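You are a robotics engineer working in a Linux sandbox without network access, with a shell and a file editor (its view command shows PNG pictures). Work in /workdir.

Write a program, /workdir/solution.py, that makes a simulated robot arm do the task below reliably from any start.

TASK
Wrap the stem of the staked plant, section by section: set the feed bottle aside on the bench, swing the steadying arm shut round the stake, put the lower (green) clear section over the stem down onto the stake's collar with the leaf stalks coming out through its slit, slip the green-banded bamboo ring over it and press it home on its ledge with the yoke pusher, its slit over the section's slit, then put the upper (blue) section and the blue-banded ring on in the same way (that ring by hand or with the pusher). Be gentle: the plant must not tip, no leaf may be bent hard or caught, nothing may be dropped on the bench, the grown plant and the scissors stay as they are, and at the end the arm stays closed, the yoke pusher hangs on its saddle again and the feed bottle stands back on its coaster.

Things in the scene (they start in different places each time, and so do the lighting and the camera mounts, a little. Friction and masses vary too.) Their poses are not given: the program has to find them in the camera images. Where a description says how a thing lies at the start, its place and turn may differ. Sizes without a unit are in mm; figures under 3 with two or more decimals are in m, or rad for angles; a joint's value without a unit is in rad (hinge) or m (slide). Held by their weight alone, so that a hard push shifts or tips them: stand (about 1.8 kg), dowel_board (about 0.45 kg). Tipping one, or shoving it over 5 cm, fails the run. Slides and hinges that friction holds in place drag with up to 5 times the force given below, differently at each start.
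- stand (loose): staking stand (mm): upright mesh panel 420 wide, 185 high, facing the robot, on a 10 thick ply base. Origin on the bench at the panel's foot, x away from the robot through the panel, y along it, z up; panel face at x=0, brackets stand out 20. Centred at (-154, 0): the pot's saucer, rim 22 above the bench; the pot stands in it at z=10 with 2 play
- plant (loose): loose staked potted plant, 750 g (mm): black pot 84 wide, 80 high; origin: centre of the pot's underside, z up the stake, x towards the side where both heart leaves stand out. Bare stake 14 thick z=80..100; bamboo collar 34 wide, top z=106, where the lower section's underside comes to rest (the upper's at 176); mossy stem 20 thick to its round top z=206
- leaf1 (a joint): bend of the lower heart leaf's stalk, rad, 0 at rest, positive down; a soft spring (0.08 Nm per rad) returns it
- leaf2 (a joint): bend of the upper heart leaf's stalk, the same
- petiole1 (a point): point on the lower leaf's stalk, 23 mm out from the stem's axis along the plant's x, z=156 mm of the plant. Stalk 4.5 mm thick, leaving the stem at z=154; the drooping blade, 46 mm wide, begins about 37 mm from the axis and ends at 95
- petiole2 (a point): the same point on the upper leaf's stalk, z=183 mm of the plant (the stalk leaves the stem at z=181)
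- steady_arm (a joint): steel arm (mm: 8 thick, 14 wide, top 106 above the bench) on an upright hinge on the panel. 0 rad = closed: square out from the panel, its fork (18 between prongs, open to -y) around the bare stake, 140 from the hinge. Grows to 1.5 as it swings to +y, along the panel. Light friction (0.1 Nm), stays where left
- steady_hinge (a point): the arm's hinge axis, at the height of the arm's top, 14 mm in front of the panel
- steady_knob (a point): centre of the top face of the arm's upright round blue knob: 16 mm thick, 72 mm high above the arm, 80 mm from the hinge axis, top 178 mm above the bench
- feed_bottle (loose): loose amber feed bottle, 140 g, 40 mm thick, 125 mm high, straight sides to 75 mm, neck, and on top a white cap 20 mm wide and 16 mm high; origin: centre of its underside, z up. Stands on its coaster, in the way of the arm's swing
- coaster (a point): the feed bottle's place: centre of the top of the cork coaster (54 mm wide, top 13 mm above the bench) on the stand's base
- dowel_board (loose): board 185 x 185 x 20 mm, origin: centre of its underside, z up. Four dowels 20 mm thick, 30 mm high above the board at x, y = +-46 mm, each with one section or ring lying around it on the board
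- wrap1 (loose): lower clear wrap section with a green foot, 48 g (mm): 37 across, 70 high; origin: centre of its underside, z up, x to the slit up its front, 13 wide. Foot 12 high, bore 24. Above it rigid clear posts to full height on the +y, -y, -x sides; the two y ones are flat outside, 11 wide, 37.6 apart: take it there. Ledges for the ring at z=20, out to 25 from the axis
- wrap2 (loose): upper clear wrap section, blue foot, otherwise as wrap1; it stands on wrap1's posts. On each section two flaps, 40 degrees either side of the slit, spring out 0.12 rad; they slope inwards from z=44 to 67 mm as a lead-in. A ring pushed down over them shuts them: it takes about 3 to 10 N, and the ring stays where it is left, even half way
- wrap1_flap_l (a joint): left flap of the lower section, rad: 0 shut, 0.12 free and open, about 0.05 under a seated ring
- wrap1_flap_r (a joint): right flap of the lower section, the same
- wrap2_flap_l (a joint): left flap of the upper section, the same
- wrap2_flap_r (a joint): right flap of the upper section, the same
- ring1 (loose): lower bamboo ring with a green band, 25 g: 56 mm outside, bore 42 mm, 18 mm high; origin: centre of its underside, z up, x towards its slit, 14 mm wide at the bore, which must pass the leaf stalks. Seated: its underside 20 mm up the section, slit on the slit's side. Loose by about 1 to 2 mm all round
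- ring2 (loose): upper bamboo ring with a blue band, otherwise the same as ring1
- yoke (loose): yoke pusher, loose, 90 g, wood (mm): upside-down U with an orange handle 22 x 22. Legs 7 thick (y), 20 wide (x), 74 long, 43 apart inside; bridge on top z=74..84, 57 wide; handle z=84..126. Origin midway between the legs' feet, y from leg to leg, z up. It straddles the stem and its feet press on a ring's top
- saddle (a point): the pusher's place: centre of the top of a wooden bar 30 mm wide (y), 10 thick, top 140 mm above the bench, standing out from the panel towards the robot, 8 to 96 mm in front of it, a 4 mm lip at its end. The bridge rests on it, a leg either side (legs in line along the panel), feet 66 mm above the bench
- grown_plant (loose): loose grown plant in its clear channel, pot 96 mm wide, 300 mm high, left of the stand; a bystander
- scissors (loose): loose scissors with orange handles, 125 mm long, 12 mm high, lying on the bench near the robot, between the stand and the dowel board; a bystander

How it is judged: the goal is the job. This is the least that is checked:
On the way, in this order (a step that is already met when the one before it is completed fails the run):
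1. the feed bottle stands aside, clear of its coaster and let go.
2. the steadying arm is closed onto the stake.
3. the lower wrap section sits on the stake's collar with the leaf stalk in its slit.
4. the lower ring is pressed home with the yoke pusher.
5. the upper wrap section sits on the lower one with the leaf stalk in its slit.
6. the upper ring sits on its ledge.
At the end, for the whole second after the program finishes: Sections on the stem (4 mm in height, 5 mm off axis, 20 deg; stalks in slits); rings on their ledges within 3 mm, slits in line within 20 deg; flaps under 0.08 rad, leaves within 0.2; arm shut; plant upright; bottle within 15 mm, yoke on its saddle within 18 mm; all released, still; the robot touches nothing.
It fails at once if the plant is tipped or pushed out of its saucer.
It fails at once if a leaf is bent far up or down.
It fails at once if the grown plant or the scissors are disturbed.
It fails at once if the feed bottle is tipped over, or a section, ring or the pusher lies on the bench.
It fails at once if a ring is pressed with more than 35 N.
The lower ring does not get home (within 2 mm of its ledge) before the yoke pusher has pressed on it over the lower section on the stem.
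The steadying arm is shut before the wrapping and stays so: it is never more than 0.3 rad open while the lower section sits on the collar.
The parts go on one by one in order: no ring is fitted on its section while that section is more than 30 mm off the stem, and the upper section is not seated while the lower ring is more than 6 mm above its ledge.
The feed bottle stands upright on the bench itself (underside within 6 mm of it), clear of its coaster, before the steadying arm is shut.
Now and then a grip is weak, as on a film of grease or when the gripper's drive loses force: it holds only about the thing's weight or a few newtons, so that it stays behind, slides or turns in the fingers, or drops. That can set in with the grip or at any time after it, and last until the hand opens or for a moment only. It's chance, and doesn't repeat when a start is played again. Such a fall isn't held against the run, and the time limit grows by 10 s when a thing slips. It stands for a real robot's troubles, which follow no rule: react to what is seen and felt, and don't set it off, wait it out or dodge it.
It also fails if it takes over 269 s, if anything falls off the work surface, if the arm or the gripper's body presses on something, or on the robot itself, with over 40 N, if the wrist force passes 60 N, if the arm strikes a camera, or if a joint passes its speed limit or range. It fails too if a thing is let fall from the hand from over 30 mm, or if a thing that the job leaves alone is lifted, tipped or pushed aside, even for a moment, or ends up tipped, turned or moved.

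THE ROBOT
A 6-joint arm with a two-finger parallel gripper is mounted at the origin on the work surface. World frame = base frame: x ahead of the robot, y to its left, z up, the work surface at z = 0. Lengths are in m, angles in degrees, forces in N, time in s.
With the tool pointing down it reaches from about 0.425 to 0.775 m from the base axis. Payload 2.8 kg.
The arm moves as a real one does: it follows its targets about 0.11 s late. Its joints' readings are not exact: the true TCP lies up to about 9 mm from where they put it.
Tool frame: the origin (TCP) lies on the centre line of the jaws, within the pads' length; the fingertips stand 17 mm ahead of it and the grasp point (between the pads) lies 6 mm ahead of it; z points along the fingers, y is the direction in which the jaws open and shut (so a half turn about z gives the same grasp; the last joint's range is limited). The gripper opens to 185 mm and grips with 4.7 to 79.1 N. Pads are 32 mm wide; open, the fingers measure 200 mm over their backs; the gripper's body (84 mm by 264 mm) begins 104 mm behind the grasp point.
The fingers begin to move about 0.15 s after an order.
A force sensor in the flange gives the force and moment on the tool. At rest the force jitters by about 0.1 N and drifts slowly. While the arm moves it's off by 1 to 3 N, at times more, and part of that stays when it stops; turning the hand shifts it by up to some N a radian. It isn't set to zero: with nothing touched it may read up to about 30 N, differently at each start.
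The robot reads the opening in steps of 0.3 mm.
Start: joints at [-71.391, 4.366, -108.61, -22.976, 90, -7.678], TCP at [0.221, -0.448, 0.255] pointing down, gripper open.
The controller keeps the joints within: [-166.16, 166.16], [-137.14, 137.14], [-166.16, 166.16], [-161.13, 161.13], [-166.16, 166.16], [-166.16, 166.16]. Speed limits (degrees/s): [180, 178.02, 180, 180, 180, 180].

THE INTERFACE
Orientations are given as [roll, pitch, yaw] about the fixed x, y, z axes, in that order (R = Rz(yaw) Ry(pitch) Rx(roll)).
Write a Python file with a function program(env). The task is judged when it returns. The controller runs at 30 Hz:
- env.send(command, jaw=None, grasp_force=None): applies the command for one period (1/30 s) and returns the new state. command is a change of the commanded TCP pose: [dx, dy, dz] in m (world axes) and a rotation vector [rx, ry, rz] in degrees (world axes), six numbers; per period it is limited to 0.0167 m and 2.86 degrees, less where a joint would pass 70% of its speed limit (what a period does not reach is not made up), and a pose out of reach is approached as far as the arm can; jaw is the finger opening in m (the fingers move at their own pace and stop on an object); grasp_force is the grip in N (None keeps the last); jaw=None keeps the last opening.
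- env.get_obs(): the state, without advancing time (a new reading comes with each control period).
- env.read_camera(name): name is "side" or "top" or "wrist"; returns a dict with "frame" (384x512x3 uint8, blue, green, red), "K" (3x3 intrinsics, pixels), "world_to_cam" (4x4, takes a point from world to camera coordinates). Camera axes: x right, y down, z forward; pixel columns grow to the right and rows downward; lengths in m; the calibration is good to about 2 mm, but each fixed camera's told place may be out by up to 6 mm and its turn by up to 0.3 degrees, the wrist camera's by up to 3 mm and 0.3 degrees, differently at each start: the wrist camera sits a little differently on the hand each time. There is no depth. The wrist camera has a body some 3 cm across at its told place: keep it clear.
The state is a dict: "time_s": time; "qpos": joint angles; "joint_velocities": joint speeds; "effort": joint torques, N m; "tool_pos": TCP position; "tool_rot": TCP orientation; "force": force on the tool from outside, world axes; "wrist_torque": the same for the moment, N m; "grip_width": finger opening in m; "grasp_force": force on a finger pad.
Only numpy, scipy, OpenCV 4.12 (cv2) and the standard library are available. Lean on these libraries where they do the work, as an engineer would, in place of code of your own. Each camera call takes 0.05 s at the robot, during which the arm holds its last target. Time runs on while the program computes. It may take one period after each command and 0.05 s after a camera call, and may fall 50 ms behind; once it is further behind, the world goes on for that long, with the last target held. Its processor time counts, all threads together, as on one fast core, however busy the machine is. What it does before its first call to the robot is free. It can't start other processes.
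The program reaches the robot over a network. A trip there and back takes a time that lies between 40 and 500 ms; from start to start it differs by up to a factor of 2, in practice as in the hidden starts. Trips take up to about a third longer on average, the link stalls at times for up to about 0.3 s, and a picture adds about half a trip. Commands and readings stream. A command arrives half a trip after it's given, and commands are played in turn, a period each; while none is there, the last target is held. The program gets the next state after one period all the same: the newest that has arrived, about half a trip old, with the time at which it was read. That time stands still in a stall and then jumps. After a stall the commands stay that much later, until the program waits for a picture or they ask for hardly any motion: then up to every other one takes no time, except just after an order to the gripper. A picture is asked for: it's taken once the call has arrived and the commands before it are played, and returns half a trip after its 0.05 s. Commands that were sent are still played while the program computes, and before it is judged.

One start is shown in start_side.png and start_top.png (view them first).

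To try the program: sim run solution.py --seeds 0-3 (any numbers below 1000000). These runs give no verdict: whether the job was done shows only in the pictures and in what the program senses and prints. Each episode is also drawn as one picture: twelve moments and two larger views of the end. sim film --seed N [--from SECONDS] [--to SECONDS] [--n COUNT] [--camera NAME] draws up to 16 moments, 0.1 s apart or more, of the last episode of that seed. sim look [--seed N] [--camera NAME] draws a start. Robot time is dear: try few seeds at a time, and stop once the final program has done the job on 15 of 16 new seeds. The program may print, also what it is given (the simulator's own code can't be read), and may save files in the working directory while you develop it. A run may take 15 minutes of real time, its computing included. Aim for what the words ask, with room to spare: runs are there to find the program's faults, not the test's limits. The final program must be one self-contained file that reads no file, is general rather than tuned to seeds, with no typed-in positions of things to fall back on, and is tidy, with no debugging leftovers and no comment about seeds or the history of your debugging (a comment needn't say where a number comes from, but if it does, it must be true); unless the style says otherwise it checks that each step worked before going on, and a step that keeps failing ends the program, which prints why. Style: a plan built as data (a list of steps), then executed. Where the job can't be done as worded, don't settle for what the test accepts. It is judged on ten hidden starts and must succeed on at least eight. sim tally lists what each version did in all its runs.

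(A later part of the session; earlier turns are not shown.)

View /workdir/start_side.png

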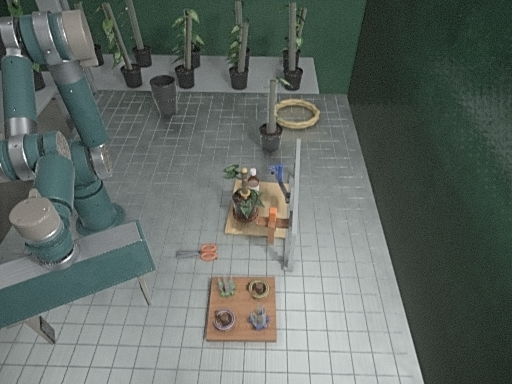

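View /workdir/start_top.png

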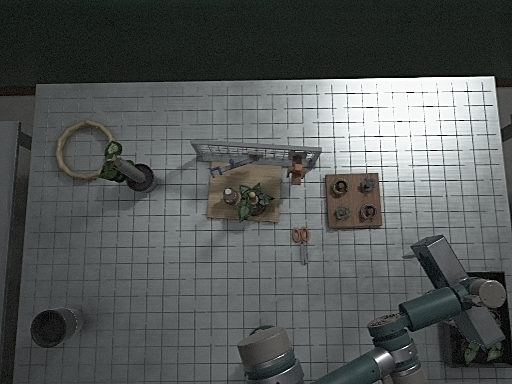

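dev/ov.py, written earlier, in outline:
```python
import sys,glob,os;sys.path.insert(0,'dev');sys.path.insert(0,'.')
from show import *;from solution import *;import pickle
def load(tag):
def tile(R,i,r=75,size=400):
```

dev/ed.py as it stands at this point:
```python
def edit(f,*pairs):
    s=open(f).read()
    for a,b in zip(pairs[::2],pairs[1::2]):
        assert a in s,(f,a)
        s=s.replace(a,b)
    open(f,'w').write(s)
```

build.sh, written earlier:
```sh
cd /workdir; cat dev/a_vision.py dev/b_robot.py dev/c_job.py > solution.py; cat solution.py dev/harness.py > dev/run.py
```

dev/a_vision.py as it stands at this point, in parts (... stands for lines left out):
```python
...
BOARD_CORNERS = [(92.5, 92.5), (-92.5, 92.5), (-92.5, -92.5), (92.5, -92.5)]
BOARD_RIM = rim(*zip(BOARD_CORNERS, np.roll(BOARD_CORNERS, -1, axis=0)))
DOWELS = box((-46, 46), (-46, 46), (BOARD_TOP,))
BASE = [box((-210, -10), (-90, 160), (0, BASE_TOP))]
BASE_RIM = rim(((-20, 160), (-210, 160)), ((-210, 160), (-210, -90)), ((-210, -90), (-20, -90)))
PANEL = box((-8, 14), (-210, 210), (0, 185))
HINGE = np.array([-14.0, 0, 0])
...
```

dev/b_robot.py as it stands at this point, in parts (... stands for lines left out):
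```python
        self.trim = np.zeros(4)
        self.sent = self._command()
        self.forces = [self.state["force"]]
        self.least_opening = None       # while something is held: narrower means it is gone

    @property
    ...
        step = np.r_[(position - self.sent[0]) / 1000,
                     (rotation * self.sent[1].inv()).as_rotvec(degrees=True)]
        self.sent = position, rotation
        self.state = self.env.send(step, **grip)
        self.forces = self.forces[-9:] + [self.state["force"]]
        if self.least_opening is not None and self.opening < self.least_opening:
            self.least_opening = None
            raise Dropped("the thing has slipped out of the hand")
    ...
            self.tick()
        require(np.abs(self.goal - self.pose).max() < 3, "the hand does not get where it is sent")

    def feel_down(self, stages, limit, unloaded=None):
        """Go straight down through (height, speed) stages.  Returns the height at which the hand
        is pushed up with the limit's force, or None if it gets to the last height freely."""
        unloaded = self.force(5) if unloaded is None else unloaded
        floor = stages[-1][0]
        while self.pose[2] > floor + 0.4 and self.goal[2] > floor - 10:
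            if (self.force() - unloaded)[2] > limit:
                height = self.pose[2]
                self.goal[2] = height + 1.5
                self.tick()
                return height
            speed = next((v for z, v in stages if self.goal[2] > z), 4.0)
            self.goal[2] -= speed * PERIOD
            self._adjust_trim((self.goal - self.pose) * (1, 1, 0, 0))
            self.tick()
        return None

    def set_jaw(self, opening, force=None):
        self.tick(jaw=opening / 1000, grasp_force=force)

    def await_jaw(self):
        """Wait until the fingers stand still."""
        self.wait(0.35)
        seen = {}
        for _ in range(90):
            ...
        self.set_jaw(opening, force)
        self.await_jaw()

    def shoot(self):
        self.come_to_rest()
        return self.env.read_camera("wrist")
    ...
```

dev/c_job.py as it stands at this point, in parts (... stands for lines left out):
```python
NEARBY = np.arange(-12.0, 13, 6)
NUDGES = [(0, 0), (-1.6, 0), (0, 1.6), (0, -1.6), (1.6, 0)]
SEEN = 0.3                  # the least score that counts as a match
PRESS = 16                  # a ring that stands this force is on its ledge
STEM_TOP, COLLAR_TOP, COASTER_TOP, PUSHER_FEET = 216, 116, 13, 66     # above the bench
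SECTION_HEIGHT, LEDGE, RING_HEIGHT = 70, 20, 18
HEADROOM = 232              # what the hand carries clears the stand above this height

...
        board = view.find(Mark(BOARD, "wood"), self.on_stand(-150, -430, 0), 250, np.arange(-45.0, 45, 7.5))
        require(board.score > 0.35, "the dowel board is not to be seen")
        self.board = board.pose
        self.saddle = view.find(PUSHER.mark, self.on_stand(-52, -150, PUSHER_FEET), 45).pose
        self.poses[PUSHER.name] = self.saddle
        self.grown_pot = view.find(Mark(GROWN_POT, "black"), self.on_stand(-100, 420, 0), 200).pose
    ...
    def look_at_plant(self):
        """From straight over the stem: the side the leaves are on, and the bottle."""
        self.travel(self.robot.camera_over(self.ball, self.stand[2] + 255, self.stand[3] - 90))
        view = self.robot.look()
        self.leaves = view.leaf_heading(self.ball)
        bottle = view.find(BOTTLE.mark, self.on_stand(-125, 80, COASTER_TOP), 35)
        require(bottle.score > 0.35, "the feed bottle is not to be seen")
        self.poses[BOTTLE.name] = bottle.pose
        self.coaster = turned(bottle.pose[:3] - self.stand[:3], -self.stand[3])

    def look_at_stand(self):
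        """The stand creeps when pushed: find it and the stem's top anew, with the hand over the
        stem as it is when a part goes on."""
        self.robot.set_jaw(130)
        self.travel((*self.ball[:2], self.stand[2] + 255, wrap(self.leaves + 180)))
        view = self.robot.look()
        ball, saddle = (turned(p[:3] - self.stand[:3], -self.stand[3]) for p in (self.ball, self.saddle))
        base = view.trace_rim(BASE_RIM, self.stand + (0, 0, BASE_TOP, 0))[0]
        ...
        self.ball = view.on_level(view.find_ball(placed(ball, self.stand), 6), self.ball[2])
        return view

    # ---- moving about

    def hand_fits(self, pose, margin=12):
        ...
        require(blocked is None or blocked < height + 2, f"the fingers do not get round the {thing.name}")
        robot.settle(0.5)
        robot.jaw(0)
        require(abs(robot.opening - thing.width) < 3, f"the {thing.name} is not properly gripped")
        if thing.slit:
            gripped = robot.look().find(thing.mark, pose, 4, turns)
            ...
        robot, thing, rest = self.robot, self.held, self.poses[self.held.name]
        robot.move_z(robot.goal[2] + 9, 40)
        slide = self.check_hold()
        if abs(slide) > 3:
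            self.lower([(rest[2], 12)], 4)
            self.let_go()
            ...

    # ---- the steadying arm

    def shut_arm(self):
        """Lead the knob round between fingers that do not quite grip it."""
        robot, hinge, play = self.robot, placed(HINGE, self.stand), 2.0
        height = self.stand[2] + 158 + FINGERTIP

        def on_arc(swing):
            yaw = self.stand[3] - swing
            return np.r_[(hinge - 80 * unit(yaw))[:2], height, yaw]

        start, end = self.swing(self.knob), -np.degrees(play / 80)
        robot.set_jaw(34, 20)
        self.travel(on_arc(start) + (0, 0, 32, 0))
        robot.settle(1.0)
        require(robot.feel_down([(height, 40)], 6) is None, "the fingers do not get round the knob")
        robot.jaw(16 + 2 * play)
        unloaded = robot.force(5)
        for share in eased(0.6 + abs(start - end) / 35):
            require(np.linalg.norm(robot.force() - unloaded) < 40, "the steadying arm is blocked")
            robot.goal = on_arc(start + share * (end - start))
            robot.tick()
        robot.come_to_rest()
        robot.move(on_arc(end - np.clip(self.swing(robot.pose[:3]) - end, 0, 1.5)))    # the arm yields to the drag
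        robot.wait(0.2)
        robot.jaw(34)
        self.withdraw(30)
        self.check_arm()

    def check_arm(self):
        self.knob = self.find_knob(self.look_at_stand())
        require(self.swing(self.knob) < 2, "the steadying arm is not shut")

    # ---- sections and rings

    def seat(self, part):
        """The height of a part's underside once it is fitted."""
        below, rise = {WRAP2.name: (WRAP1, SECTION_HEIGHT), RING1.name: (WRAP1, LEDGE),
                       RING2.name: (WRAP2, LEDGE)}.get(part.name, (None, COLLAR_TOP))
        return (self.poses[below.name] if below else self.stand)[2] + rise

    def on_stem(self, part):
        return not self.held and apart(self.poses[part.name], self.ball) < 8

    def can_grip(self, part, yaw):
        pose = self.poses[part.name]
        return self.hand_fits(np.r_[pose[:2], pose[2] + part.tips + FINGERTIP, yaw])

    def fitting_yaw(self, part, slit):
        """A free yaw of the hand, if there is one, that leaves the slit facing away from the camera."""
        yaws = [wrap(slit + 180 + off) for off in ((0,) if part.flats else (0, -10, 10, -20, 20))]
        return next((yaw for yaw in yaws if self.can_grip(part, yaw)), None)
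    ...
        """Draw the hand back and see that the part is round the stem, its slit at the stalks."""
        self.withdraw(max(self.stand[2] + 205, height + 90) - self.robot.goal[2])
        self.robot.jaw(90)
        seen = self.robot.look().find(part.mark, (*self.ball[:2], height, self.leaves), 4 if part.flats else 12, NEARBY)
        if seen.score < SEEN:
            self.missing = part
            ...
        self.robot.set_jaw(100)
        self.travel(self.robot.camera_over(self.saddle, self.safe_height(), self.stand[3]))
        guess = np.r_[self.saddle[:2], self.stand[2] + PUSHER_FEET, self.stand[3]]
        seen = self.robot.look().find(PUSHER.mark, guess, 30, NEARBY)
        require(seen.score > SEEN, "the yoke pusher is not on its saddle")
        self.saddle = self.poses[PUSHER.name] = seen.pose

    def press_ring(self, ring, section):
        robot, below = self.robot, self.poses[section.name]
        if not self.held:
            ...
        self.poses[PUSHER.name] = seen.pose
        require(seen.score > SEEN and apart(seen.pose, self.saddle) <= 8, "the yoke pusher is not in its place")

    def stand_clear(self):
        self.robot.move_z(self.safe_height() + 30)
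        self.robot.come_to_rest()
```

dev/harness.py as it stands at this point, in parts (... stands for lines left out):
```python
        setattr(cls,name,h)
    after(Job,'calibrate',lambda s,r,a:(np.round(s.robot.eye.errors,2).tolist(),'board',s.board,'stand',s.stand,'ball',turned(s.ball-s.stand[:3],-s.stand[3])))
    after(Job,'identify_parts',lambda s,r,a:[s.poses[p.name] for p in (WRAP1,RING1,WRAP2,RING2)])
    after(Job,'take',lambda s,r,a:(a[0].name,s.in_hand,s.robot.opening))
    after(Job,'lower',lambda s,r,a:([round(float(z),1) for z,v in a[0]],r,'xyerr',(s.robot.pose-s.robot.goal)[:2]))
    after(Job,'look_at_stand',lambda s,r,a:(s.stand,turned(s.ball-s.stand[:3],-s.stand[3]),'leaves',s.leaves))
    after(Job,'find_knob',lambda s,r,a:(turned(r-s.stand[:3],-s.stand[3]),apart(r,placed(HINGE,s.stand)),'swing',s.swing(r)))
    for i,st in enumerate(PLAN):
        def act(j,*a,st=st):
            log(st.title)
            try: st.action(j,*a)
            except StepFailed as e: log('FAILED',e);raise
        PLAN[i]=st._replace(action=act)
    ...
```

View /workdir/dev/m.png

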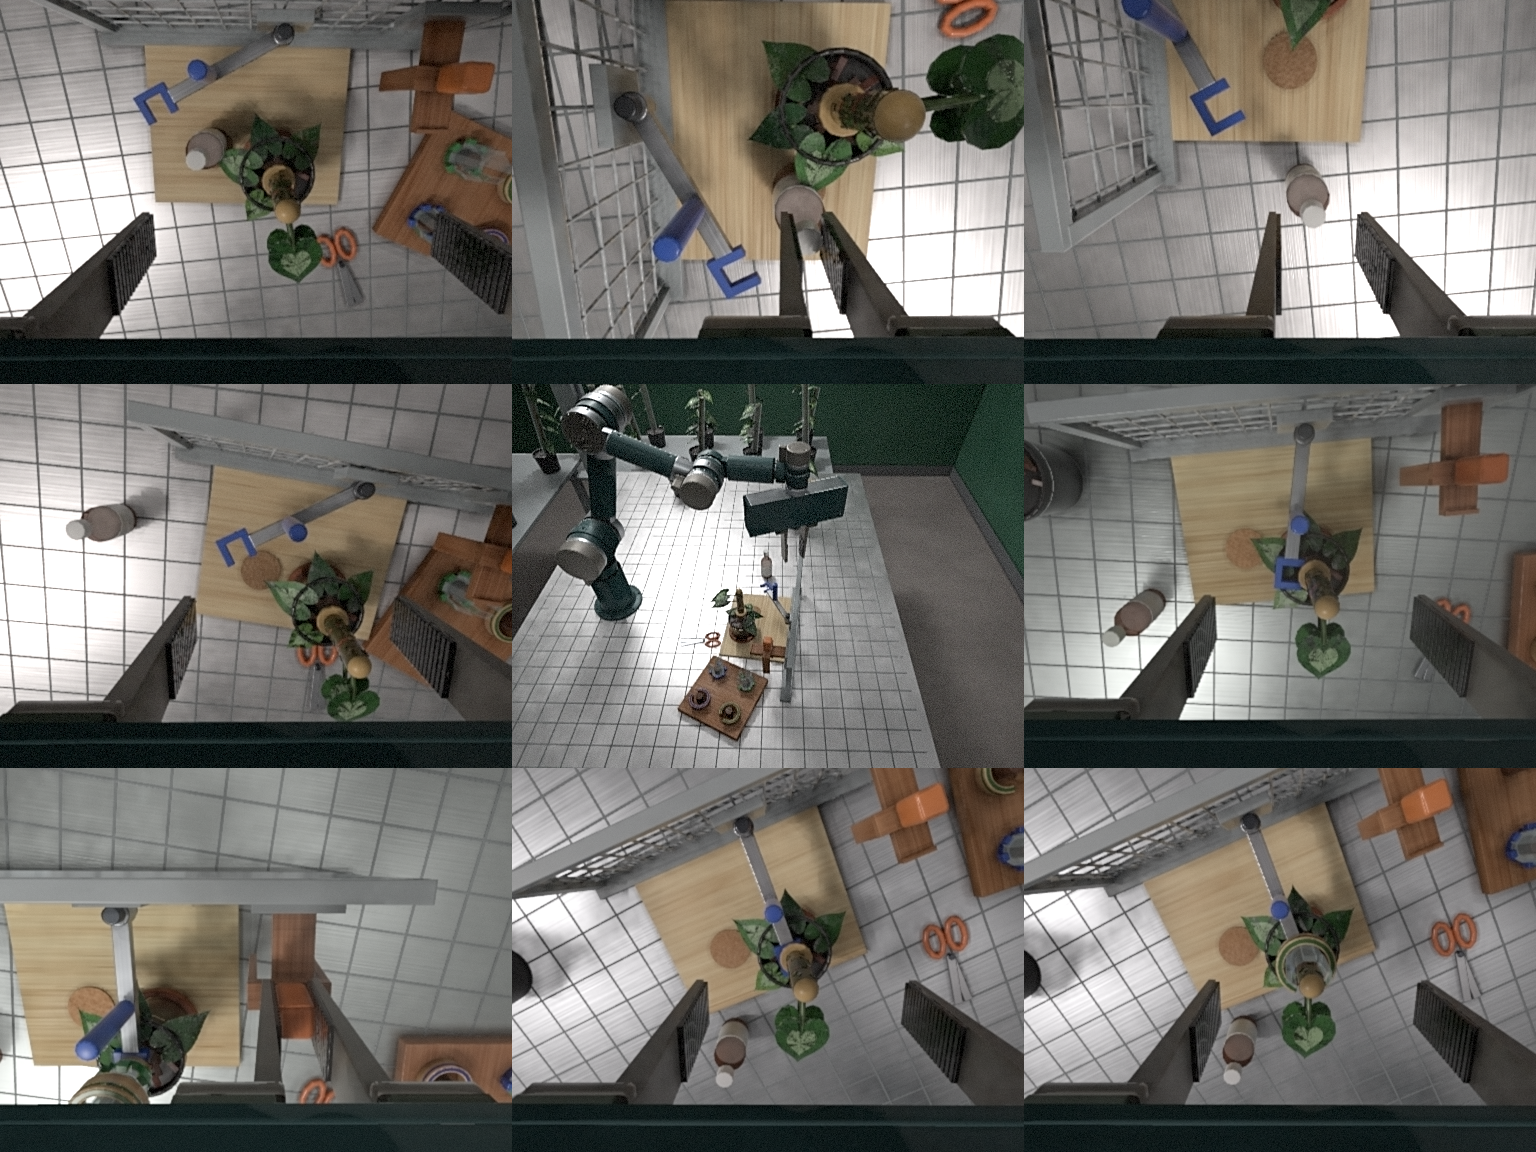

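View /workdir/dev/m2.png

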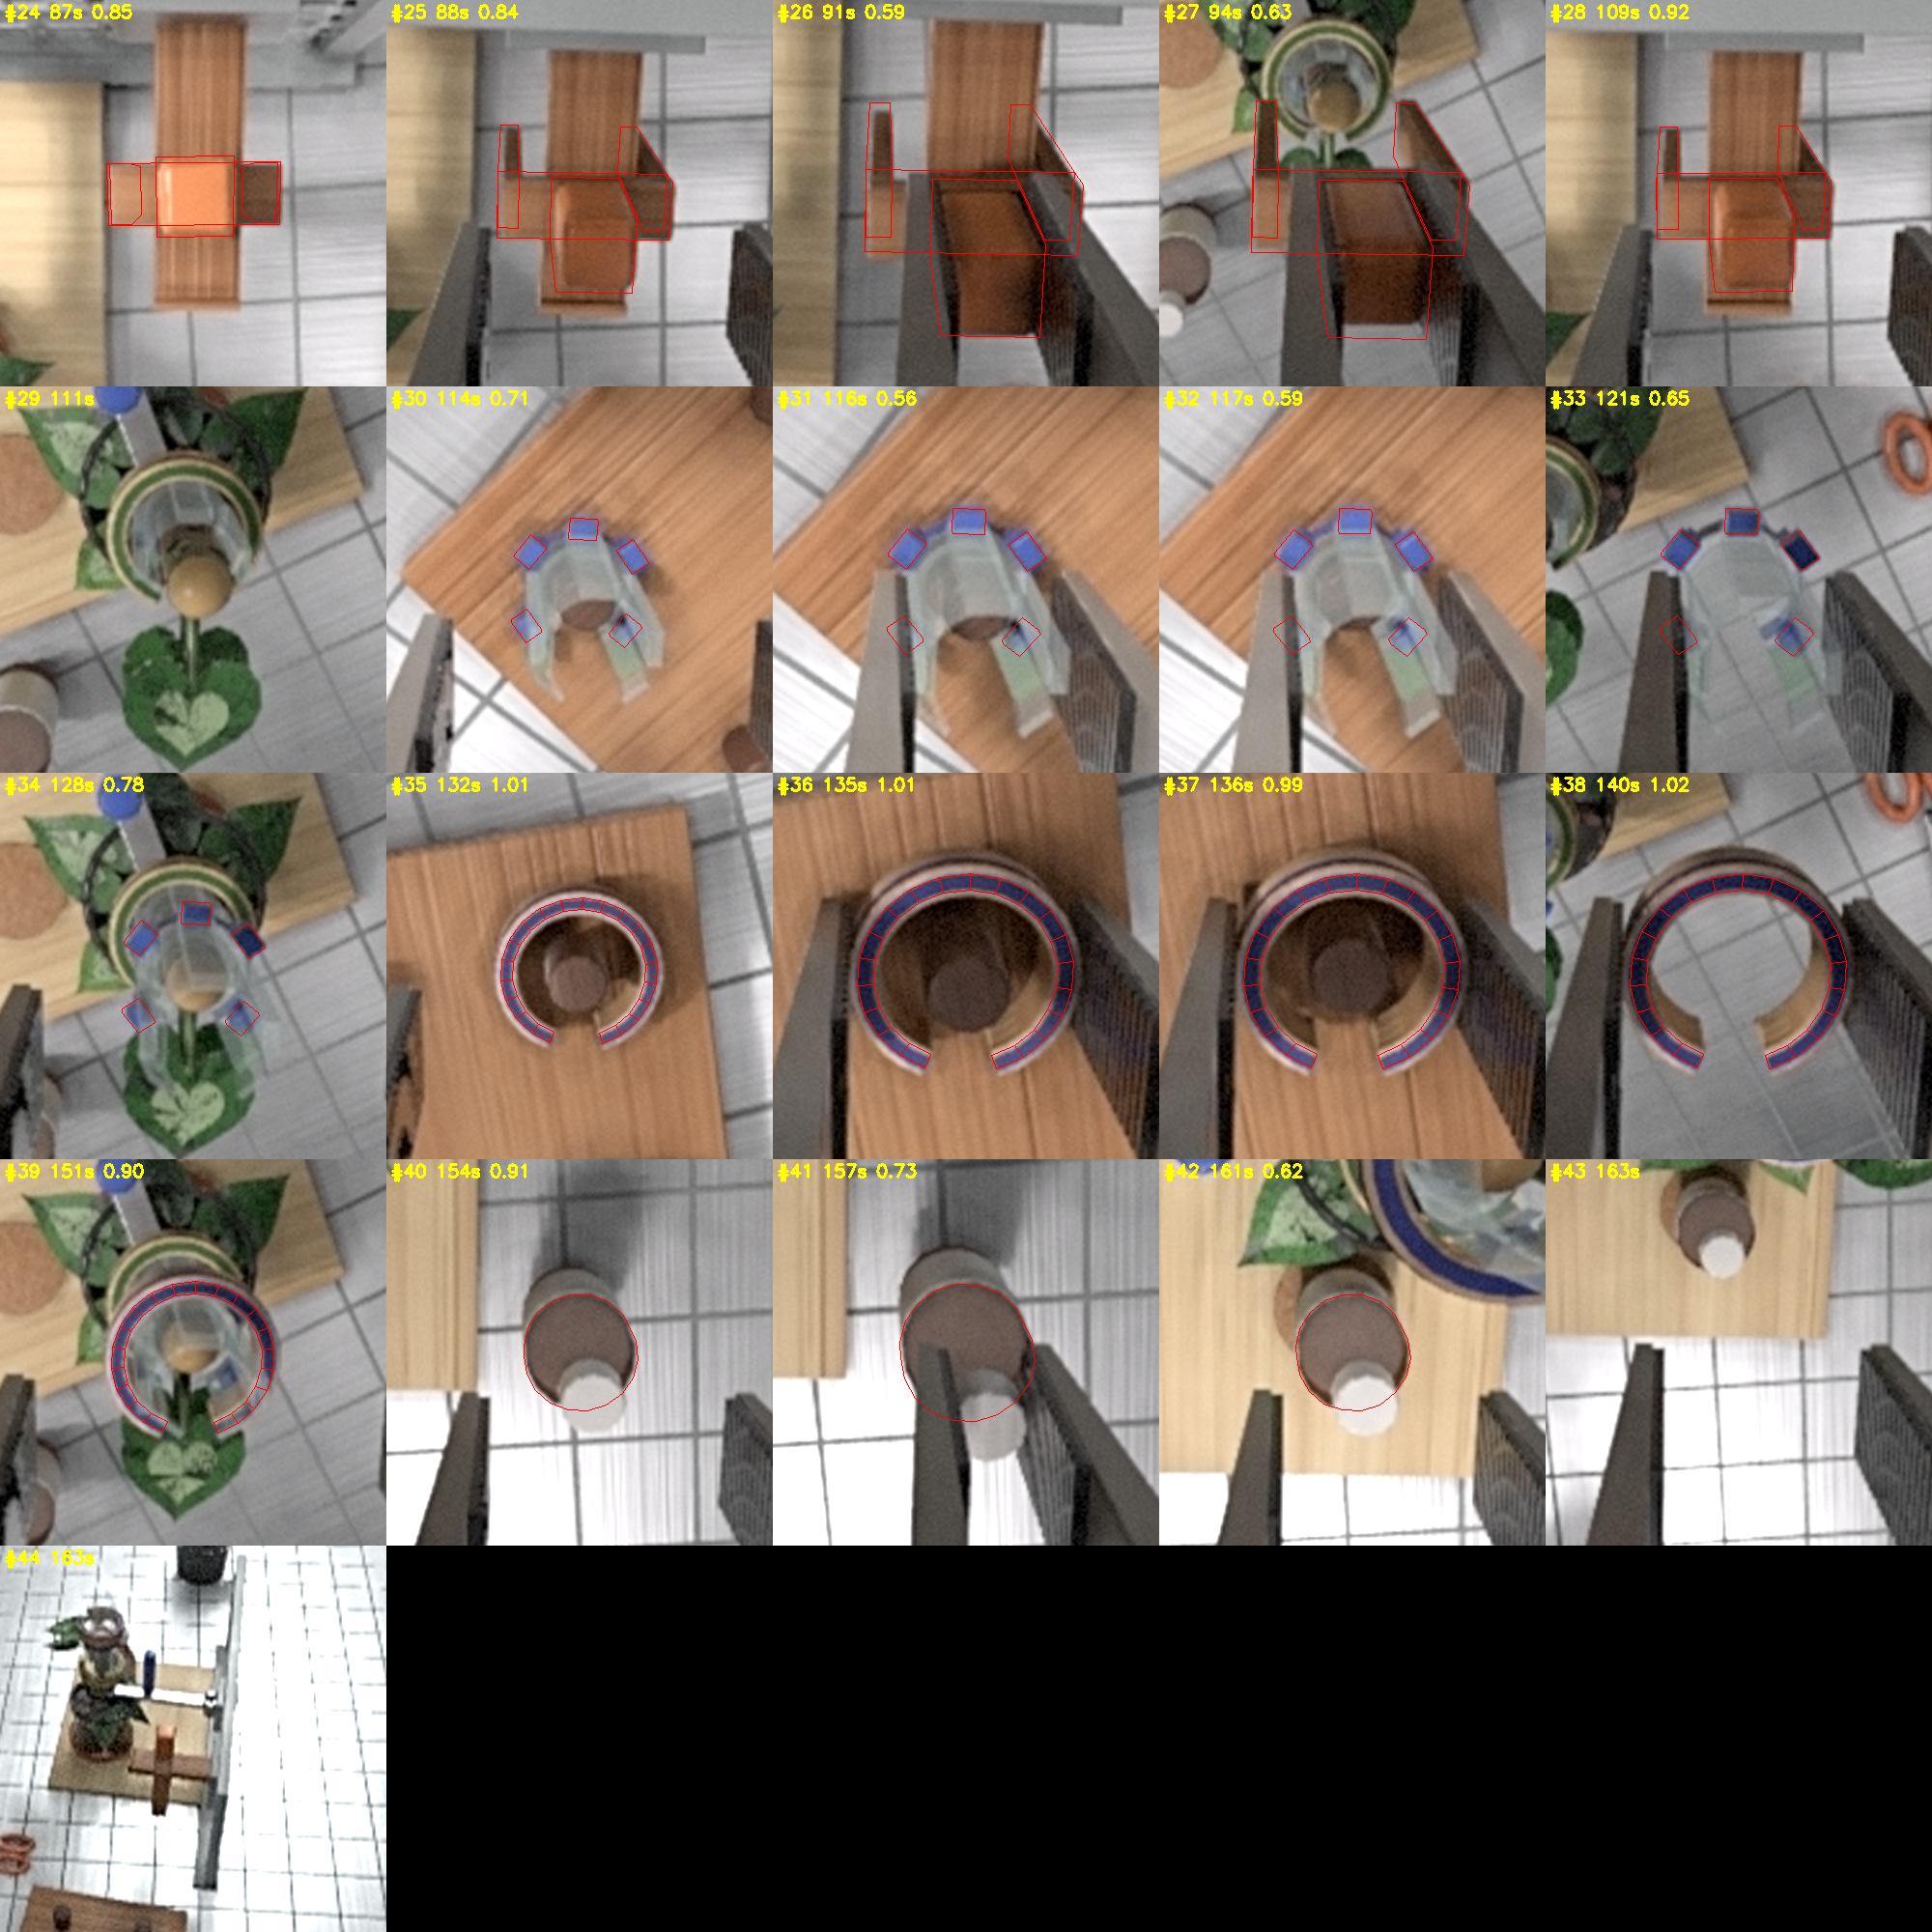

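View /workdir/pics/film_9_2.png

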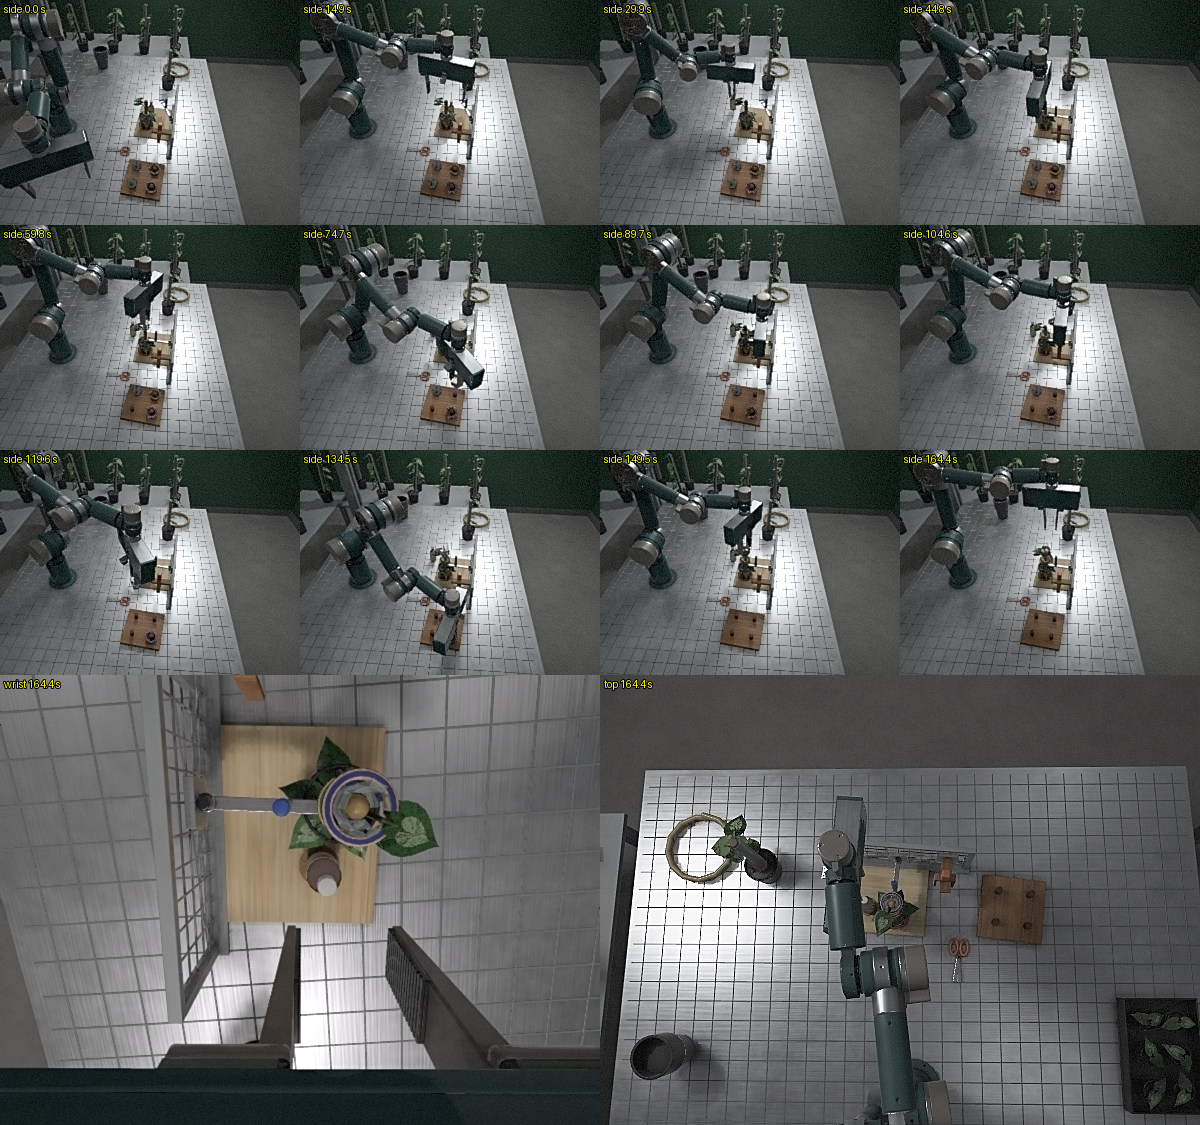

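```bash
cd /workdir; python3 dev/ov.py 220273 t 29.8 31.6 2; python3 -c "
import sys;sys.path.insert(0,'dev')
from ov import *
for t,i,p in(('220273',12,(517.6,11.8,20.6,0)),('220488',12,(487.3,167.8,21,0)),('220627',12,(517.2,132.5,21,0))):
    c=load(t)['shots'][i];m=View(c,c['cam']).find(Mark([COASTER],'cork'),p,15);print(m.pose-p,m.score)
"
python3 - <<'E'
import sys;sys.path.insert(0,'dev')
from ed import edit
edit('dev/a_vision.py','(-210, -10), (-90','(-207, -10), (-90','(-210, 160)','(-207, 160)','(-210, -90)','(-207, -90)')
s=open('dev/b_robot.py').read()
a=s.index('    def feel_down');b=s.index('    def set_jaw')
s=s[:a]+'''    def feel_down(self, stages, limit, unloaded=None):
        """Go straight down through (height, speed) stages.  Returns the height at which the hand
        is pushed up with the limit's force, or None if it gets to the last height freely.  As the
        readings come late, it slows down under load and waits while the link stalls."""
        unloaded = self.force(5) if unloaded is None else unloaded
        floor = stages[-1][0]
        while self.pose[2] > floor + 0.4 and self.goal[2] > floor - 10:
            load = (self.force() - unloaded)[2]
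            if load > limit:
                height = self.pose[2]
                self.goal[2] = height + 1.5
                self.wait(0.3)
                if np.sort(np.array(self.forces)[:, 2])[-3] - unloaded[2] > limit:
                    return max(self.pose[2], height - 1)
                limit += 0.5        # it did not last: a jolt of the sensor
            speed = next((v for z, v in stages if self.goal[2] > z), 4.0)
            if self.stale < 3:
                self.goal[2] -= np.interp(load, (5, 12), (speed, 2.5)) * PERIOD
                self._adjust_trim((self.goal - self.pose) * (1, 1, 0, 0))
            self.tick()
        return None

'''+s[b:]
open('dev/b_robot.py','w').write(s)
edit('dev/b_robot.py','''        self.state = self.env.send(step, **grip)
''','''        before, self.state = self.state, self.env.send(step, **grip)
        self.stale = self.stale + 1 if self.state["time_s"] == before["time_s"] else 0
''','''        self.least_opening = None   ''','''        self.stale = 0                  # periods without a new reading
        self.least_opening = None   ''',
'''    def shoot(self''','''    def grips_with(self, force):
        return self.state["grasp_force"] > 0.5 * force

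    def shoot(self''')
s=open('dev/c_job.py').read()
a=s.index('    def shut_arm');b=s.index('    # ---- sections and rings')
s=s[:a]+'''    def shut_arm(self):
        """A stiff hinge takes more force than the stand needs to slide.  So the knob is not pushed:
        it is held fast, borne down on and turned along with the arm, a stretch at a time."""
        robot = self.robot
        knob, self.knob = self.knob, None
        if knob is None:
            knob = self.find_knob(self.look_at_stand())
        height = self.stand[2] + 156 + FINGERTIP
        robot.set_jaw(34, KNOB_GRIP)
        self.travel((*knob[:2], height + 34, self.stand[3] - self.swing(knob)))
        robot.settle(1.0)
        unloaded = robot.force(5)
        require(robot.feel_down([(height, 40)], 6) is None, "the fingers do not get round the knob")
        robot.jaw(0)
        require(abs(robot.opening - 16) < 3, "the knob is not properly gripped")
        for _ in range(7):
            left = self.swing(robot.pose[:3]) + 0.3
            stretches = np.ceil(left / 18)
            self.lead_knob(left / max(stretches, 1), unloaded, height - 8)
            if stretches <= 1:
                break
            before = self.stand
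            self.track_stand(robot.look())
            require(apart(before, self.stand) < 7, "the stand is being dragged along")
        robot.move_z(robot.pose[2] + 1)
        robot.jaw(34)
        self.withdraw(35)
        knob = self.knob = self.find_knob(self.look_at_stand())
        require(self.swing(knob) < 1.8, "the steadying arm is not shut")

    def lead_knob(self, angle, unloaded, lowest):
        robot, hinge, start = self.robot, placed(HINGE, self.stand), self.robot.goal.copy()

        def bear_down():
            require(robot.pose[2] > lowest, "the knob slips in the fingers")
            lack = BEAR_DOWN - (robot.force() - unloaded)[2]
            robot.goal[2] = max(robot.goal[2] - 0.35 * lack * PERIOD, lowest - 6)
            robot.tick()
            return lack < 5

        require(any(bear_down() for _ in range(90)), "the knob does not bear any weight")
        for share in eased(0.6 + angle / 25):
            robot.goal = np.r_[(hinge + turned(start[:3] - hinge, share * angle))[:2],
                               robot.goal[2], start[3] + share * angle]
            bear_down()
        robot.come_to_rest()

'''+s[b:]
a=s.index('    def look_at_stand');b=s.index('    # ---- moving about')
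s=s[:a]+'''    def track_stand(self, view):
        """The stand creeps when pushed: find it anew, and with it what stands on it."""
        ball, saddle = (turned(p[:3] - self.stand[:3], -self.stand[3]) for p in (self.ball, self.saddle))
        rough = view.find(Mark(BASE, "wood"), self.stand, 30).pose
        base = view.trace_rim(BASE_RIM, rough + (0, 0, BASE_TOP, 0))[0]
        self.leaves += base[3] - self.stand[3]
        self.stand = np.r_[base[:2], self.stand[2], base[3]]
        self.ball, self.saddle = placed(ball, self.stand), self.on_stand(*saddle)

    def look_at_stand(self):
        """Find the stand and the stem's top, with the hand over the stem as when a part goes on."""
        self.robot.set_jaw(130)
        self.travel((*self.ball[:2], self.stand[2] + 255, wrap(self.leaves + 180)))
        view = self.robot.look()
        self.track_stand(view)
        self.ball = view.on_level(view.find_ball(self.ball, 6), self.ball[2])
        return view

'''+s[b:]
a=s.index('    def press_ring');b=s.index('    def stand_clear')
s=s[:a]+'''    def take_pusher(self):
        self.take(PUSHER, wrap(self.poses[PUSHER.name][3], 180))
        self.robot.move_z(self.safe_height(), 130)
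        self.check_hold()

    def press_ring(self, ring, section):
        below = self.poses[section.name]
        if self.held:
            self.hang_pusher()      # for a new grip
        self.take_pusher()
        home, posts = self.seat(ring) + RING_HEIGHT, below[2] + SECTION_HEIGHT
        start = np.r_[placed((1, 0, 0), below)[:2], posts + 14, below[3] + 180 + self.in_hand[3]]
        height = self.work_in(start, [(home + 5, 12), (home - 7, 5)], PRESS, posts - 4)
        self.withdraw(45)
        require(height is not None and height < home + 3.5, f"the {ring.name} is not felt to reach its ledge")

    def hang_pusher(self):
        rest = self.saddle[2]
        if not self.held and apart(self.poses[PUSHER.name], self.saddle) > 8:
            self.take_pusher()
        if self.held:
            start = np.r_[self.saddle[:2], rest + 100, self.stand[3] + self.in_hand[3]]
            height = self.work_in(start, [(rest + 68, 30), (rest + 12, 50), (rest - 9, 10)], 4.5, rest + 40)
            require(height is not None, "the yoke pusher does not come to rest on its saddle")
            self.let_go(30)
        self.robot.set_jaw(PUSHER.width + 40)
        self.travel(np.r_[self.saddle[:2], rest + PUSHER.tips + FINGERTIP + PUSHER.hover, self.stand[3]])
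        seen = self.robot.look().find(PUSHER.mark, self.saddle, 25)
        self.poses[PUSHER.name] = seen.pose
        require(seen.score > SEEN and apart(seen.pose, self.saddle) <= 8, "the yoke pusher is not in its place")

'''+s[b:]
open('dev/c_job.py','w').write(s)
edit('dev/c_job.py','PRESS = 16 ','KNOB_GRIP, BEAR_DOWN = 60, 16\nPRESS = 15 ',
'''        require(abs(robot.opening - thing.width) < 3, f"the {thing.name} is not properly gripped")''',
'''        require(abs(robot.opening - thing.width) < 3 and robot.grips_with(thing.force),
                f"the {thing.name} is not properly gripped")''','if abs(slide) > 3:','if abs(slide) > 3 or not robot.grips_with(thing.force):',
'''        seen = self.robot.look().find(PUSHER.mark, guess, 30, NEARBY)
        require(seen.score > SEEN, "the yoke pusher is not on its saddle")
        self.saddle = self.poses[PUSHER.name] = seen.pose
''','''        view = self.robot.look()
        seen = view.find(PUSHER.mark, guess, 30, NEARBY)
        require(seen.score > SEEN, "the yoke pusher is not on its saddle")
        self.poses[PUSHER.name] = seen.pose
        across = turned(seen.pose[:3] - self.stand[:3], -self.stand[3])[1]
        self.saddle = self.on_stand(SADDLE_MIDDLE, across, PUSHER_FEET)
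'''.replace('        view = self.robot.look()\n        seen = view.','        seen = self.robot.look().'),
'self.on_stand(-52, -150,','self.on_stand(SADDLE_MIDDLE, -150,','SECTION_HEIGHT, LEDGE, RING','SADDLE_MIDDLE = -52         # in front of the panel\nSECTION_HEIGHT, LEDGE, RING')
edit('dev/harness.py',"    after(Job,'take'","    after(Job,'track_stand',lambda s,r,a:(s.stand,))\n    after(Job,'take'","            log(st.title)\n            try: st.action(j,*a)","            log(st.title)\n            try: getattr(j,st.action.__name__)(*a)")
E
cat > dev/logs.sh <<'E'
for f in $(ls -t /workdir/data/*.txt|head -$1); do echo $f; grep -E "$2" $f; done
E
sh dev/build.sh; time sim run dev/run.py --seeds 0,1,3,5; sh dev/logs.sh 4 'calib|stand|knob|lower \[|FAIL|red'
```

```text
29.82 z151.2 e [1.2 0.6 6.3] tr [-0.1  0.4  0. ] F [0. 0. 0.] M [0. 0. 0.] w19.2 g35.0
29.89 z150.3 e [1.9 0.7 6.8] tr [-0.3  0.4  0. ] F [-0.1 -0.2 -0.2] M [ 0.  -0.2  0.2] w19.2 g35.0
29.95 z148.8 e [1.5 0.6 6.6] tr [-0.5  0.3  0. ] F [-0.2 -0.4 -0.5] M [-0.1 -0.1  0.2] w19.2 g35.0
30.02 z146.6 e [0.8 0.5 5.7] tr [-0.6  0.2  0. ] F [-0.  -0.6 -0.2] M [-0.3 -0.2  0. ] w19.2 g35.0
30.09 z144.9 e [0.3 0.4 5.4] tr [-0.7  0.2  0. ] F [ 0.  -1.1 -0.4] M [-0.2 -0.   0.1] w19.2 g35.0
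30.15 z143.7 e [-0.   0.3  5.5] tr [-0.7  0.2  0. ] F [-0.3 -0.7  0.1] M [-0.2  0.   0.3] w19.2 g35.0
30.15 z143.7 e [-0.   0.3  6.8] tr [-0.7  0.1  0. ] F [-0.3 -0.7  0.1] M [-0.2  0.   0.3] w19.2 g35.0
30.15 z143.7 e [-0.   0.3  8.2] tr [-0.7  0.1  0. ] F [-0.3 -0.7  0.1] M [-0.2  0.   0.3] w19.2 g35.0
30.32 z140.3 e [-0.6  0.2  5.3] tr [-0.7  0.1  0. ] F [ 0.  -1.  -0.8] M [-0.2 -0.2  0. ] w19.2 g35.0
30.42 z139.4 e [-0.8  0.2  4.9] tr [-0.6  0.   0. ] F [ 0.4 -0.7 -0.9] M [-0.1 -0.   0.1] w19.2 g35.0
30.48 z139.4 e [-0.5  0.2  5.5] tr [-0.5  0.   0. ] F [ 0.2 -0.7 -0.5] M [-0.2 -0.3  0.1] w19.2 g35.0
30.55 z138.7 e [-0.3  0.2  5.3] tr [-0.5  0.   0. ] F [ 0.1 -1.4 -0.2] M [-0.2 -0.3  0. ] w19.2 g35.0
30.62 z137.1 e [-0.5  0.2  4.2] tr [-0.4 -0.   0. ] F [-0.5 -1.1 -0.7] M [-0.2 -0.1  0.2] w19.2 g35.0
30.69 z135.8 e [-0.8  0.2  3.5] tr [-0.4 -0.   0. ] F [-0.3 -0.7 -0.3] M [-0.2  0.2  0. ] w19.2 g35.0
30.74 z135.3 e [-0.8  0.2  3.5] tr [-0.3 -0.1  0. ] F [-0.8 -0.  -0. ] M [-0.2 -0.   0.1] w19.2 g35.0
30.81 z134.9 e [-0.6  0.2  3.6] tr [-0.2 -0.1  0. ] F [-0.4 -0.4  0.4] M [-0.1 -0.2  0.1] w19.2 g35.0
30.89 z134.4 e [-0.4  0.1  3.7] tr [-0.1 -0.1  0. ] F [-0.5 -0.8  0.5] M [-0.1 -0.1  0.1] w19.2 g35.0
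30.93 z134.1 e [-0.3 -0.   3.9] tr [-0.1 -0.1  0. ] F [-0.9 -0.8  1.8] M [-0.3  0.4  0. ] w19.2 g35.0
31.02 z134.1 e [ 0.4 -0.2  4.4] tr [-0.1 -0.1  0. ] F [-0.7 -0.7  5.5] M [0.3 3.  0.1] w19.2 g35.0
31.09 z134.0 e [ 0.9 -0.2 -1.5] tr [-0.1 -0.1  0. ] F [-1.5 -0.7  9. ] M [-0.   4.9  0.1] w19.2 g35.0
31.15 z134.0 e [ 1.3 -0.2 -1.5] tr [-0.1 -0.1  0. ] F [-1.6 -0.8 11.7] M [-0.1  5.5  0.2] w19.2 g35.1
31.20 z134.0 e [ 1.7 -0.2 -1.5] tr [-0.1 -0.1  0. ] F [-1.8 -0.6 13.2] M [-0.1  6.4 -0. ] w19.2 g35.1
31.29 z134.0 e [ 2.4 -0.2 -1.6] tr [-0.1 -0.1  0. ] F [-2.3 -0.7 15.8] M [-0.5  7.6  0.1] w19.2 g35.1
31.35 z134.0 e [ 2.4 -0.2 -1.6] tr [-0.1 -0.1  0. ] F [-0.6 -0.5 15.2] M [-0.   4.7  0.2] w19.2 g35.1
31.43 z134.1 e [ 0.8 -0.5 -1.5] tr [-0.1 -0.1  0. ] F [ 0.6 -1.1  8. ] M [ 0.  -2.9  0.3] w19.2 g35.0
31.48 z134.1 e [-0.2 -0.6 -1.5] tr [-0.1 -0.1  0. ] F [ 0.6 -0.4  7.1] M [-0.  -2.4  0.2] w19.2 g35.0
31.55 z134.1 e [-0.4 -0.7 -1.5] tr [-0.1 -0.1  0. ] F [ 1.  -0.6  8.4] M [ 0.3 -3.3  0. ] w19.2 g35.0
[-6.8  0.7  0.   0. ] 0.4962306618690491
[ 4.9 -6.3  0.   0. ] 0.4686899781227112
[ 1.  -1.1  0.   0. ] 0.6821048259735107
seed 0: ran (181.16 s, 1.27 s of it while the program computed)
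  peaks (forces smoothed over 0.04 s; joint_speed as a share of its limit): {'wrist_N': 27.89, 'joint_speed': 0.53}
  printed:
    The lower ring has slid about -1 mm in the fingers.
    The feed bottle has slid about 9 mm in the fingers.
    Attempt 1 to put the bottle back: the feed bottle slips in the fingers.
    The stem is wrapped.
    tag 221282_172 t 179.2583 wall 454
seed 1: ran (95.69 s, 1.14 s of it while the program computed)
  peaks (forces smoothed over 0.04 s; joint_speed as a share of its limit): {'wrist_N': 31.75, 'joint_speed': 0.46}
  printed:
    The lower section has slid about 7 mm in the fingers.
    Attempt 1 to fit the lower section: the lower section slips in the fingers.
    Attempt 2 to fit the lower section: the lower section finds nothing to stand on.
    Attempt 3 to fit the lower section: the lower section finds nothing to stand on.
    Stopped: could not fit the lower section.
    tag 221006_4 t 93.9 wall 177
seed 3: ran (96.07 s, 1.2 s of it while the program computed)
  peaks (forces smoothed over 0.04 s; joint_speed as a share of its limit): {'wrist_N': 27.51, 'joint_speed': 0.42}
  printed:
    Attempt 1 to fit the lower section: the lower section finds nothing to stand on.
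    Attempt 2 to fit the lower section: the lower section finds nothing to stand on.
    Attempt 3 to fit the lower section: the lower section finds nothing to stand on.
    Stopped: could not fit the lower section.
    tag 221003_581 t 94.2167 wall 173
seed 5: ran (187.52 s, 1.43 s of it while the program computed)
  peaks (forces smoothed over 0.04 s; joint_speed as a share of its limit): {'wrist_N': 26.37, 'joint_speed': 0.54}
  printed:
    The stem is wrapped.
    tag 221268_77 t 185.6417 wall 440
seed 0 drawn, picture: /workdir/pics/film_13_0.png
seed 1 drawn, picture: /workdir/pics/film_13_1.png
seed 3 drawn, picture: /workdir/pics/film_13_3.png
seed 5 drawn, picture: /workdir/pics/film_13_5.png
4 run
/workdir/data/run_221282_172.txt
   0.2 find the stand and the board
   0.4    find #1 red [ 565.9 -212.4   66.    -6.6] d [ 3.6 14.   0.   0. ] 0.70
  20.1    calibrate [1.81, -2.98, -1.12, -0.06, 0.3, -0.49, -0.01, 0.94] board [ 406.  -323.2    5.4  -29.5] stand [631.  -82.2   7.6  -6.8] ball [-147.7   -0.6  206. ]
  20.1    find_knob [-45.8  71.1   0. ] 77.85 swing 65.88
  31.5    lower [13.6, 0.6] 9.44 xyerr [-0.8  0.1]
  40.4    track_stand [632.  -82.2   7.6  -6.8]
  42.5    track_stand [631.9 -81.8   7.6  -6.7]
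  44.6    track_stand [632.4 -81.4   7.6  -6.6]
  49.2    track_stand [630.6 -80.8   7.6  -6.6]
  49.2    look_at_stand [630.6 -80.8   7.6  -6.6] [-147.3   -0.3  206. ] leaves 184.98
  49.2    find_knob [-88.6  -0.5   0. ] 74.62 swing -0.38
  67.4    lower [209.6, 129.6, 115.6] 120.98 xyerr [1.8 0.4]
  85.7    lower [197.0, 184.0] None xyerr [-0.  -0.2]
  87.8    lower [157.0] None xyerr [-0.3  0.5]
  92.7    find #27 red [ 567.6 -212.3   73.6  -10.2] d [ 1.7 -1.1  0.  -3.5] 0.78
  94.3    find #28 red [ 567.2 -211.9   73.6  -10.2] d [-0.4  0.4  0.   0. ] 0.73
  99.2    find #29 red [ 567.3 -211.4  239.2  -10.2] d [0.1 0.4 0.  0. ] 0.53
 106.6    lower [164.0, 152.0] 160.48 xyerr [ 0.9 -0.7]
 114.7    lower [141.6, 85.6, 64.6] 73.47 xyerr [ 0.7 -0.5]
 116.7    find #30 red [ 563.8 -210.7   73.6   -6.6] d [0.8 1.1 0.  0. ] 0.79
 118.5    track_stand [630.8 -80.7   7.6  -6.6]
 118.5    look_at_stand [630.8 -80.7   7.6  -6.6] [-147.7   -0.2  206. ] leaves 185.05
 133.2    lower [209.6, 197.0, 183.0] 192.00 xyerr [0.9 0.4]
 150.3    lower [268.0, 255.0] None xyerr [-0.  0.]
 154.3    lower [216.0, 210.0] 211.81 xyerr [0.7 0.1]
 164.0    lower [7.6] None xyerr [-0.3 -0. ]
 165.1 FAILED the feed bottle slips in the fingers
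 175.9    lower [26.6, 13.6] 20.33 xyerr [ 0.7 -0.3]
 177.8 stand clear
/workdir/data/run_221268_77.txt
   0.1 find the stand and the board
   0.5    find #1 red [558.7  15.1  66.   -3.6] d [-1.1 20.1  0.   0. ] 0.68
  22.0    calibrate [-1.74, -3.23, -3.08, -0.15, 0.23, -0.94, 0.05, 0.94] board [ 578.5 -296.2    6.5    4.5] stand [620.5 148.3   7.9  -3. ] ball [-147.9   -1.2  206. ]
  22.0    find_knob [-42.9  72.8   0. ] 78.33 swing 68.34
  33.5    lower [13.9, 0.9] 7.03 xyerr [ 0.4 -0.4]
  42.5    track_stand [621.  148.5   7.9  -2.9]
  44.6    track_stand [620.9 149.3   7.9  -2.6]
  46.8    track_stand [621.2 149.4   7.9  -2.6]
  51.4    track_stand [618.7 148.8   7.9  -2.9]
  51.4    look_at_stand [618.7 148.8   7.9  -2.9] [-147.9   -0.2  206. ] leaves 153.76
  51.4    find_knob [-87.4  -0.8   0. ] 73.40 swing -0.66
  71.8    lower [209.9, 129.9, 115.9] 120.99 xyerr [1.1 1. ]
  91.1    lower [197.0, 184.0] None xyerr [ 0.2 -0.5]
  93.1    lower [157.0] None xyerr [-0.4 -0.5]
  97.8    find #27 red [558.1  19.2  73.9   0.1] d [0.9 3.7 0.  3. ] 0.93
  99.6    find #28 red [559.   20.1  73.9   0.1] d [1.  0.9 0.  0. ] 0.81
 104.5    find #29 red [561.3  20.2 239.1   0.1] d [2.3 0.1 0.  0. ] 0.43
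 111.4    lower [164.0, 152.0] 161.34 xyerr [1.  0.4]
 118.2    lower [141.9, 85.9, 64.9] 73.81 xyerr [1.5 0.5]
 120.1    find #30 red [561.   20.8  73.9  -2.9] d [0.9 1.7 0.  0. ] 0.84
 122.0    track_stand [618.8 148.8   7.9  -2.9]
 122.0    look_at_stand [618.8 148.8   7.9  -2.9] [-148.    -0.6  206. ] leaves 153.70
 142.5    lower [209.9, 197.0, 183.0] 191.43 xyerr [ 0.9 -0.7]
 165.1    lower [267.4, 254.4] None xyerr [-0.2  0.5]
 169.5    lower [215.4, 209.4] 210.67 xyerr [-0.5  0.4]
 182.3    lower [26.9, 13.9] 21.54 xyerr [ 0.4 -0. ]
 184.3 stand clear
/workdir/data/run_221006_4.txt
   0.1 find the stand and the board
   0.3    find #1 red [584.6 -34.6  66.    6.3] d [-6.4 18.5  0.   0. ] 0.76
  20.5    calibrate [1.14, 0.2, -1.53, -0.03, 0.18, -0.81, -0.19, 1.02] board [ 421.2 -325.     5.5    9.5] stand [630.4  95.8   8.    6.2] ball [-148.2   -0.1  206. ]
  20.5    find_knob [-43.1  73.1  -0. ] 78.66 swing 68.28
  32.3    lower [14.0, 1.0] 7.67 xyerr [0.3 0.2]
  41.2    track_stand [631.7  95.7   8.    6.3]
  43.4    track_stand [631.1  95.7   8.    6.4]
  45.4    track_stand [631.6  95.7   8.    6.2]
  49.8    track_stand [628.8  94.9   8.    5.9]
  49.8    look_at_stand [628.8  94.9   8.    5.9] [-148.7   -0.3  206. ] leaves 181.46
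  49.8    find_knob [-89.3  -0.2   0. ] 75.29 swing -0.13
  58.3    lower [25.5] None xyerr [ 0.6 -0.9]
  59.1 FAILED the lower section slips in the fingers
  81.2    lower [210.0, 130.0, 116.0] None xyerr [-0.  -0.7]
  81.2 FAILED the lower section finds nothing to stand on
  92.3    lower [210.0, 130.0, 116.0] None xyerr [-0.1  0.5]
  92.3 FAILED the lower section finds nothing to stand on
/workdir/data/run_221003_581.txt
   0.1 find the stand and the board
   0.3    find #1 red [572.5 -33.6  66.    1.3] d [-2.8 16.3  0.   0. ] 0.64
  20.9    calibrate [-0.22, -2.07, -0.82, -0.01, 0.24, -0.7, -0.19, 0.8] board [ 584.9 -294.7    6.8    4.7] stand [625.7 108.8   8.2   1. ] ball [-148.6    0.1  206. ]
  20.9    find_knob [-39.8  74.4   0. ] 78.77 swing 70.86
  31.4    lower [14.2, 1.2] 8.48 xyerr [0.4 0.4]
  39.9    track_stand [626.9 109.1   8.2   1. ]
  42.0    track_stand [626.8 109.6   8.2   1.1]
  44.0    track_stand [626.5 109.9   8.2   1.2]
  48.5    track_stand [623.  111.9   8.2   2.8]
  48.5    look_at_stand [623.  111.9   8.2   2.8] [-149.1    0.   206. ] leaves 165.82
  48.5    find_knob [-88.7  -0.4   0. ] 74.68 swing -0.29
  70.6    lower [210.2, 130.2, 116.2] None xyerr [-0.2  0.7]
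  70.6 FAILED the lower section finds nothing to stand on
  81.6    lower [210.2, 130.2, 116.2] None xyerr [ 0.1 -0.6]
  81.6 FAILED the lower section finds nothing to stand on
  92.5    lower [210.2, 130.2, 116.2] None xyerr [ 0.1 -0.7]
  92.5 FAILED the lower section finds nothing to stand on

real	7m50.995s
user	0m0.037s
sys	0m0.012s
```

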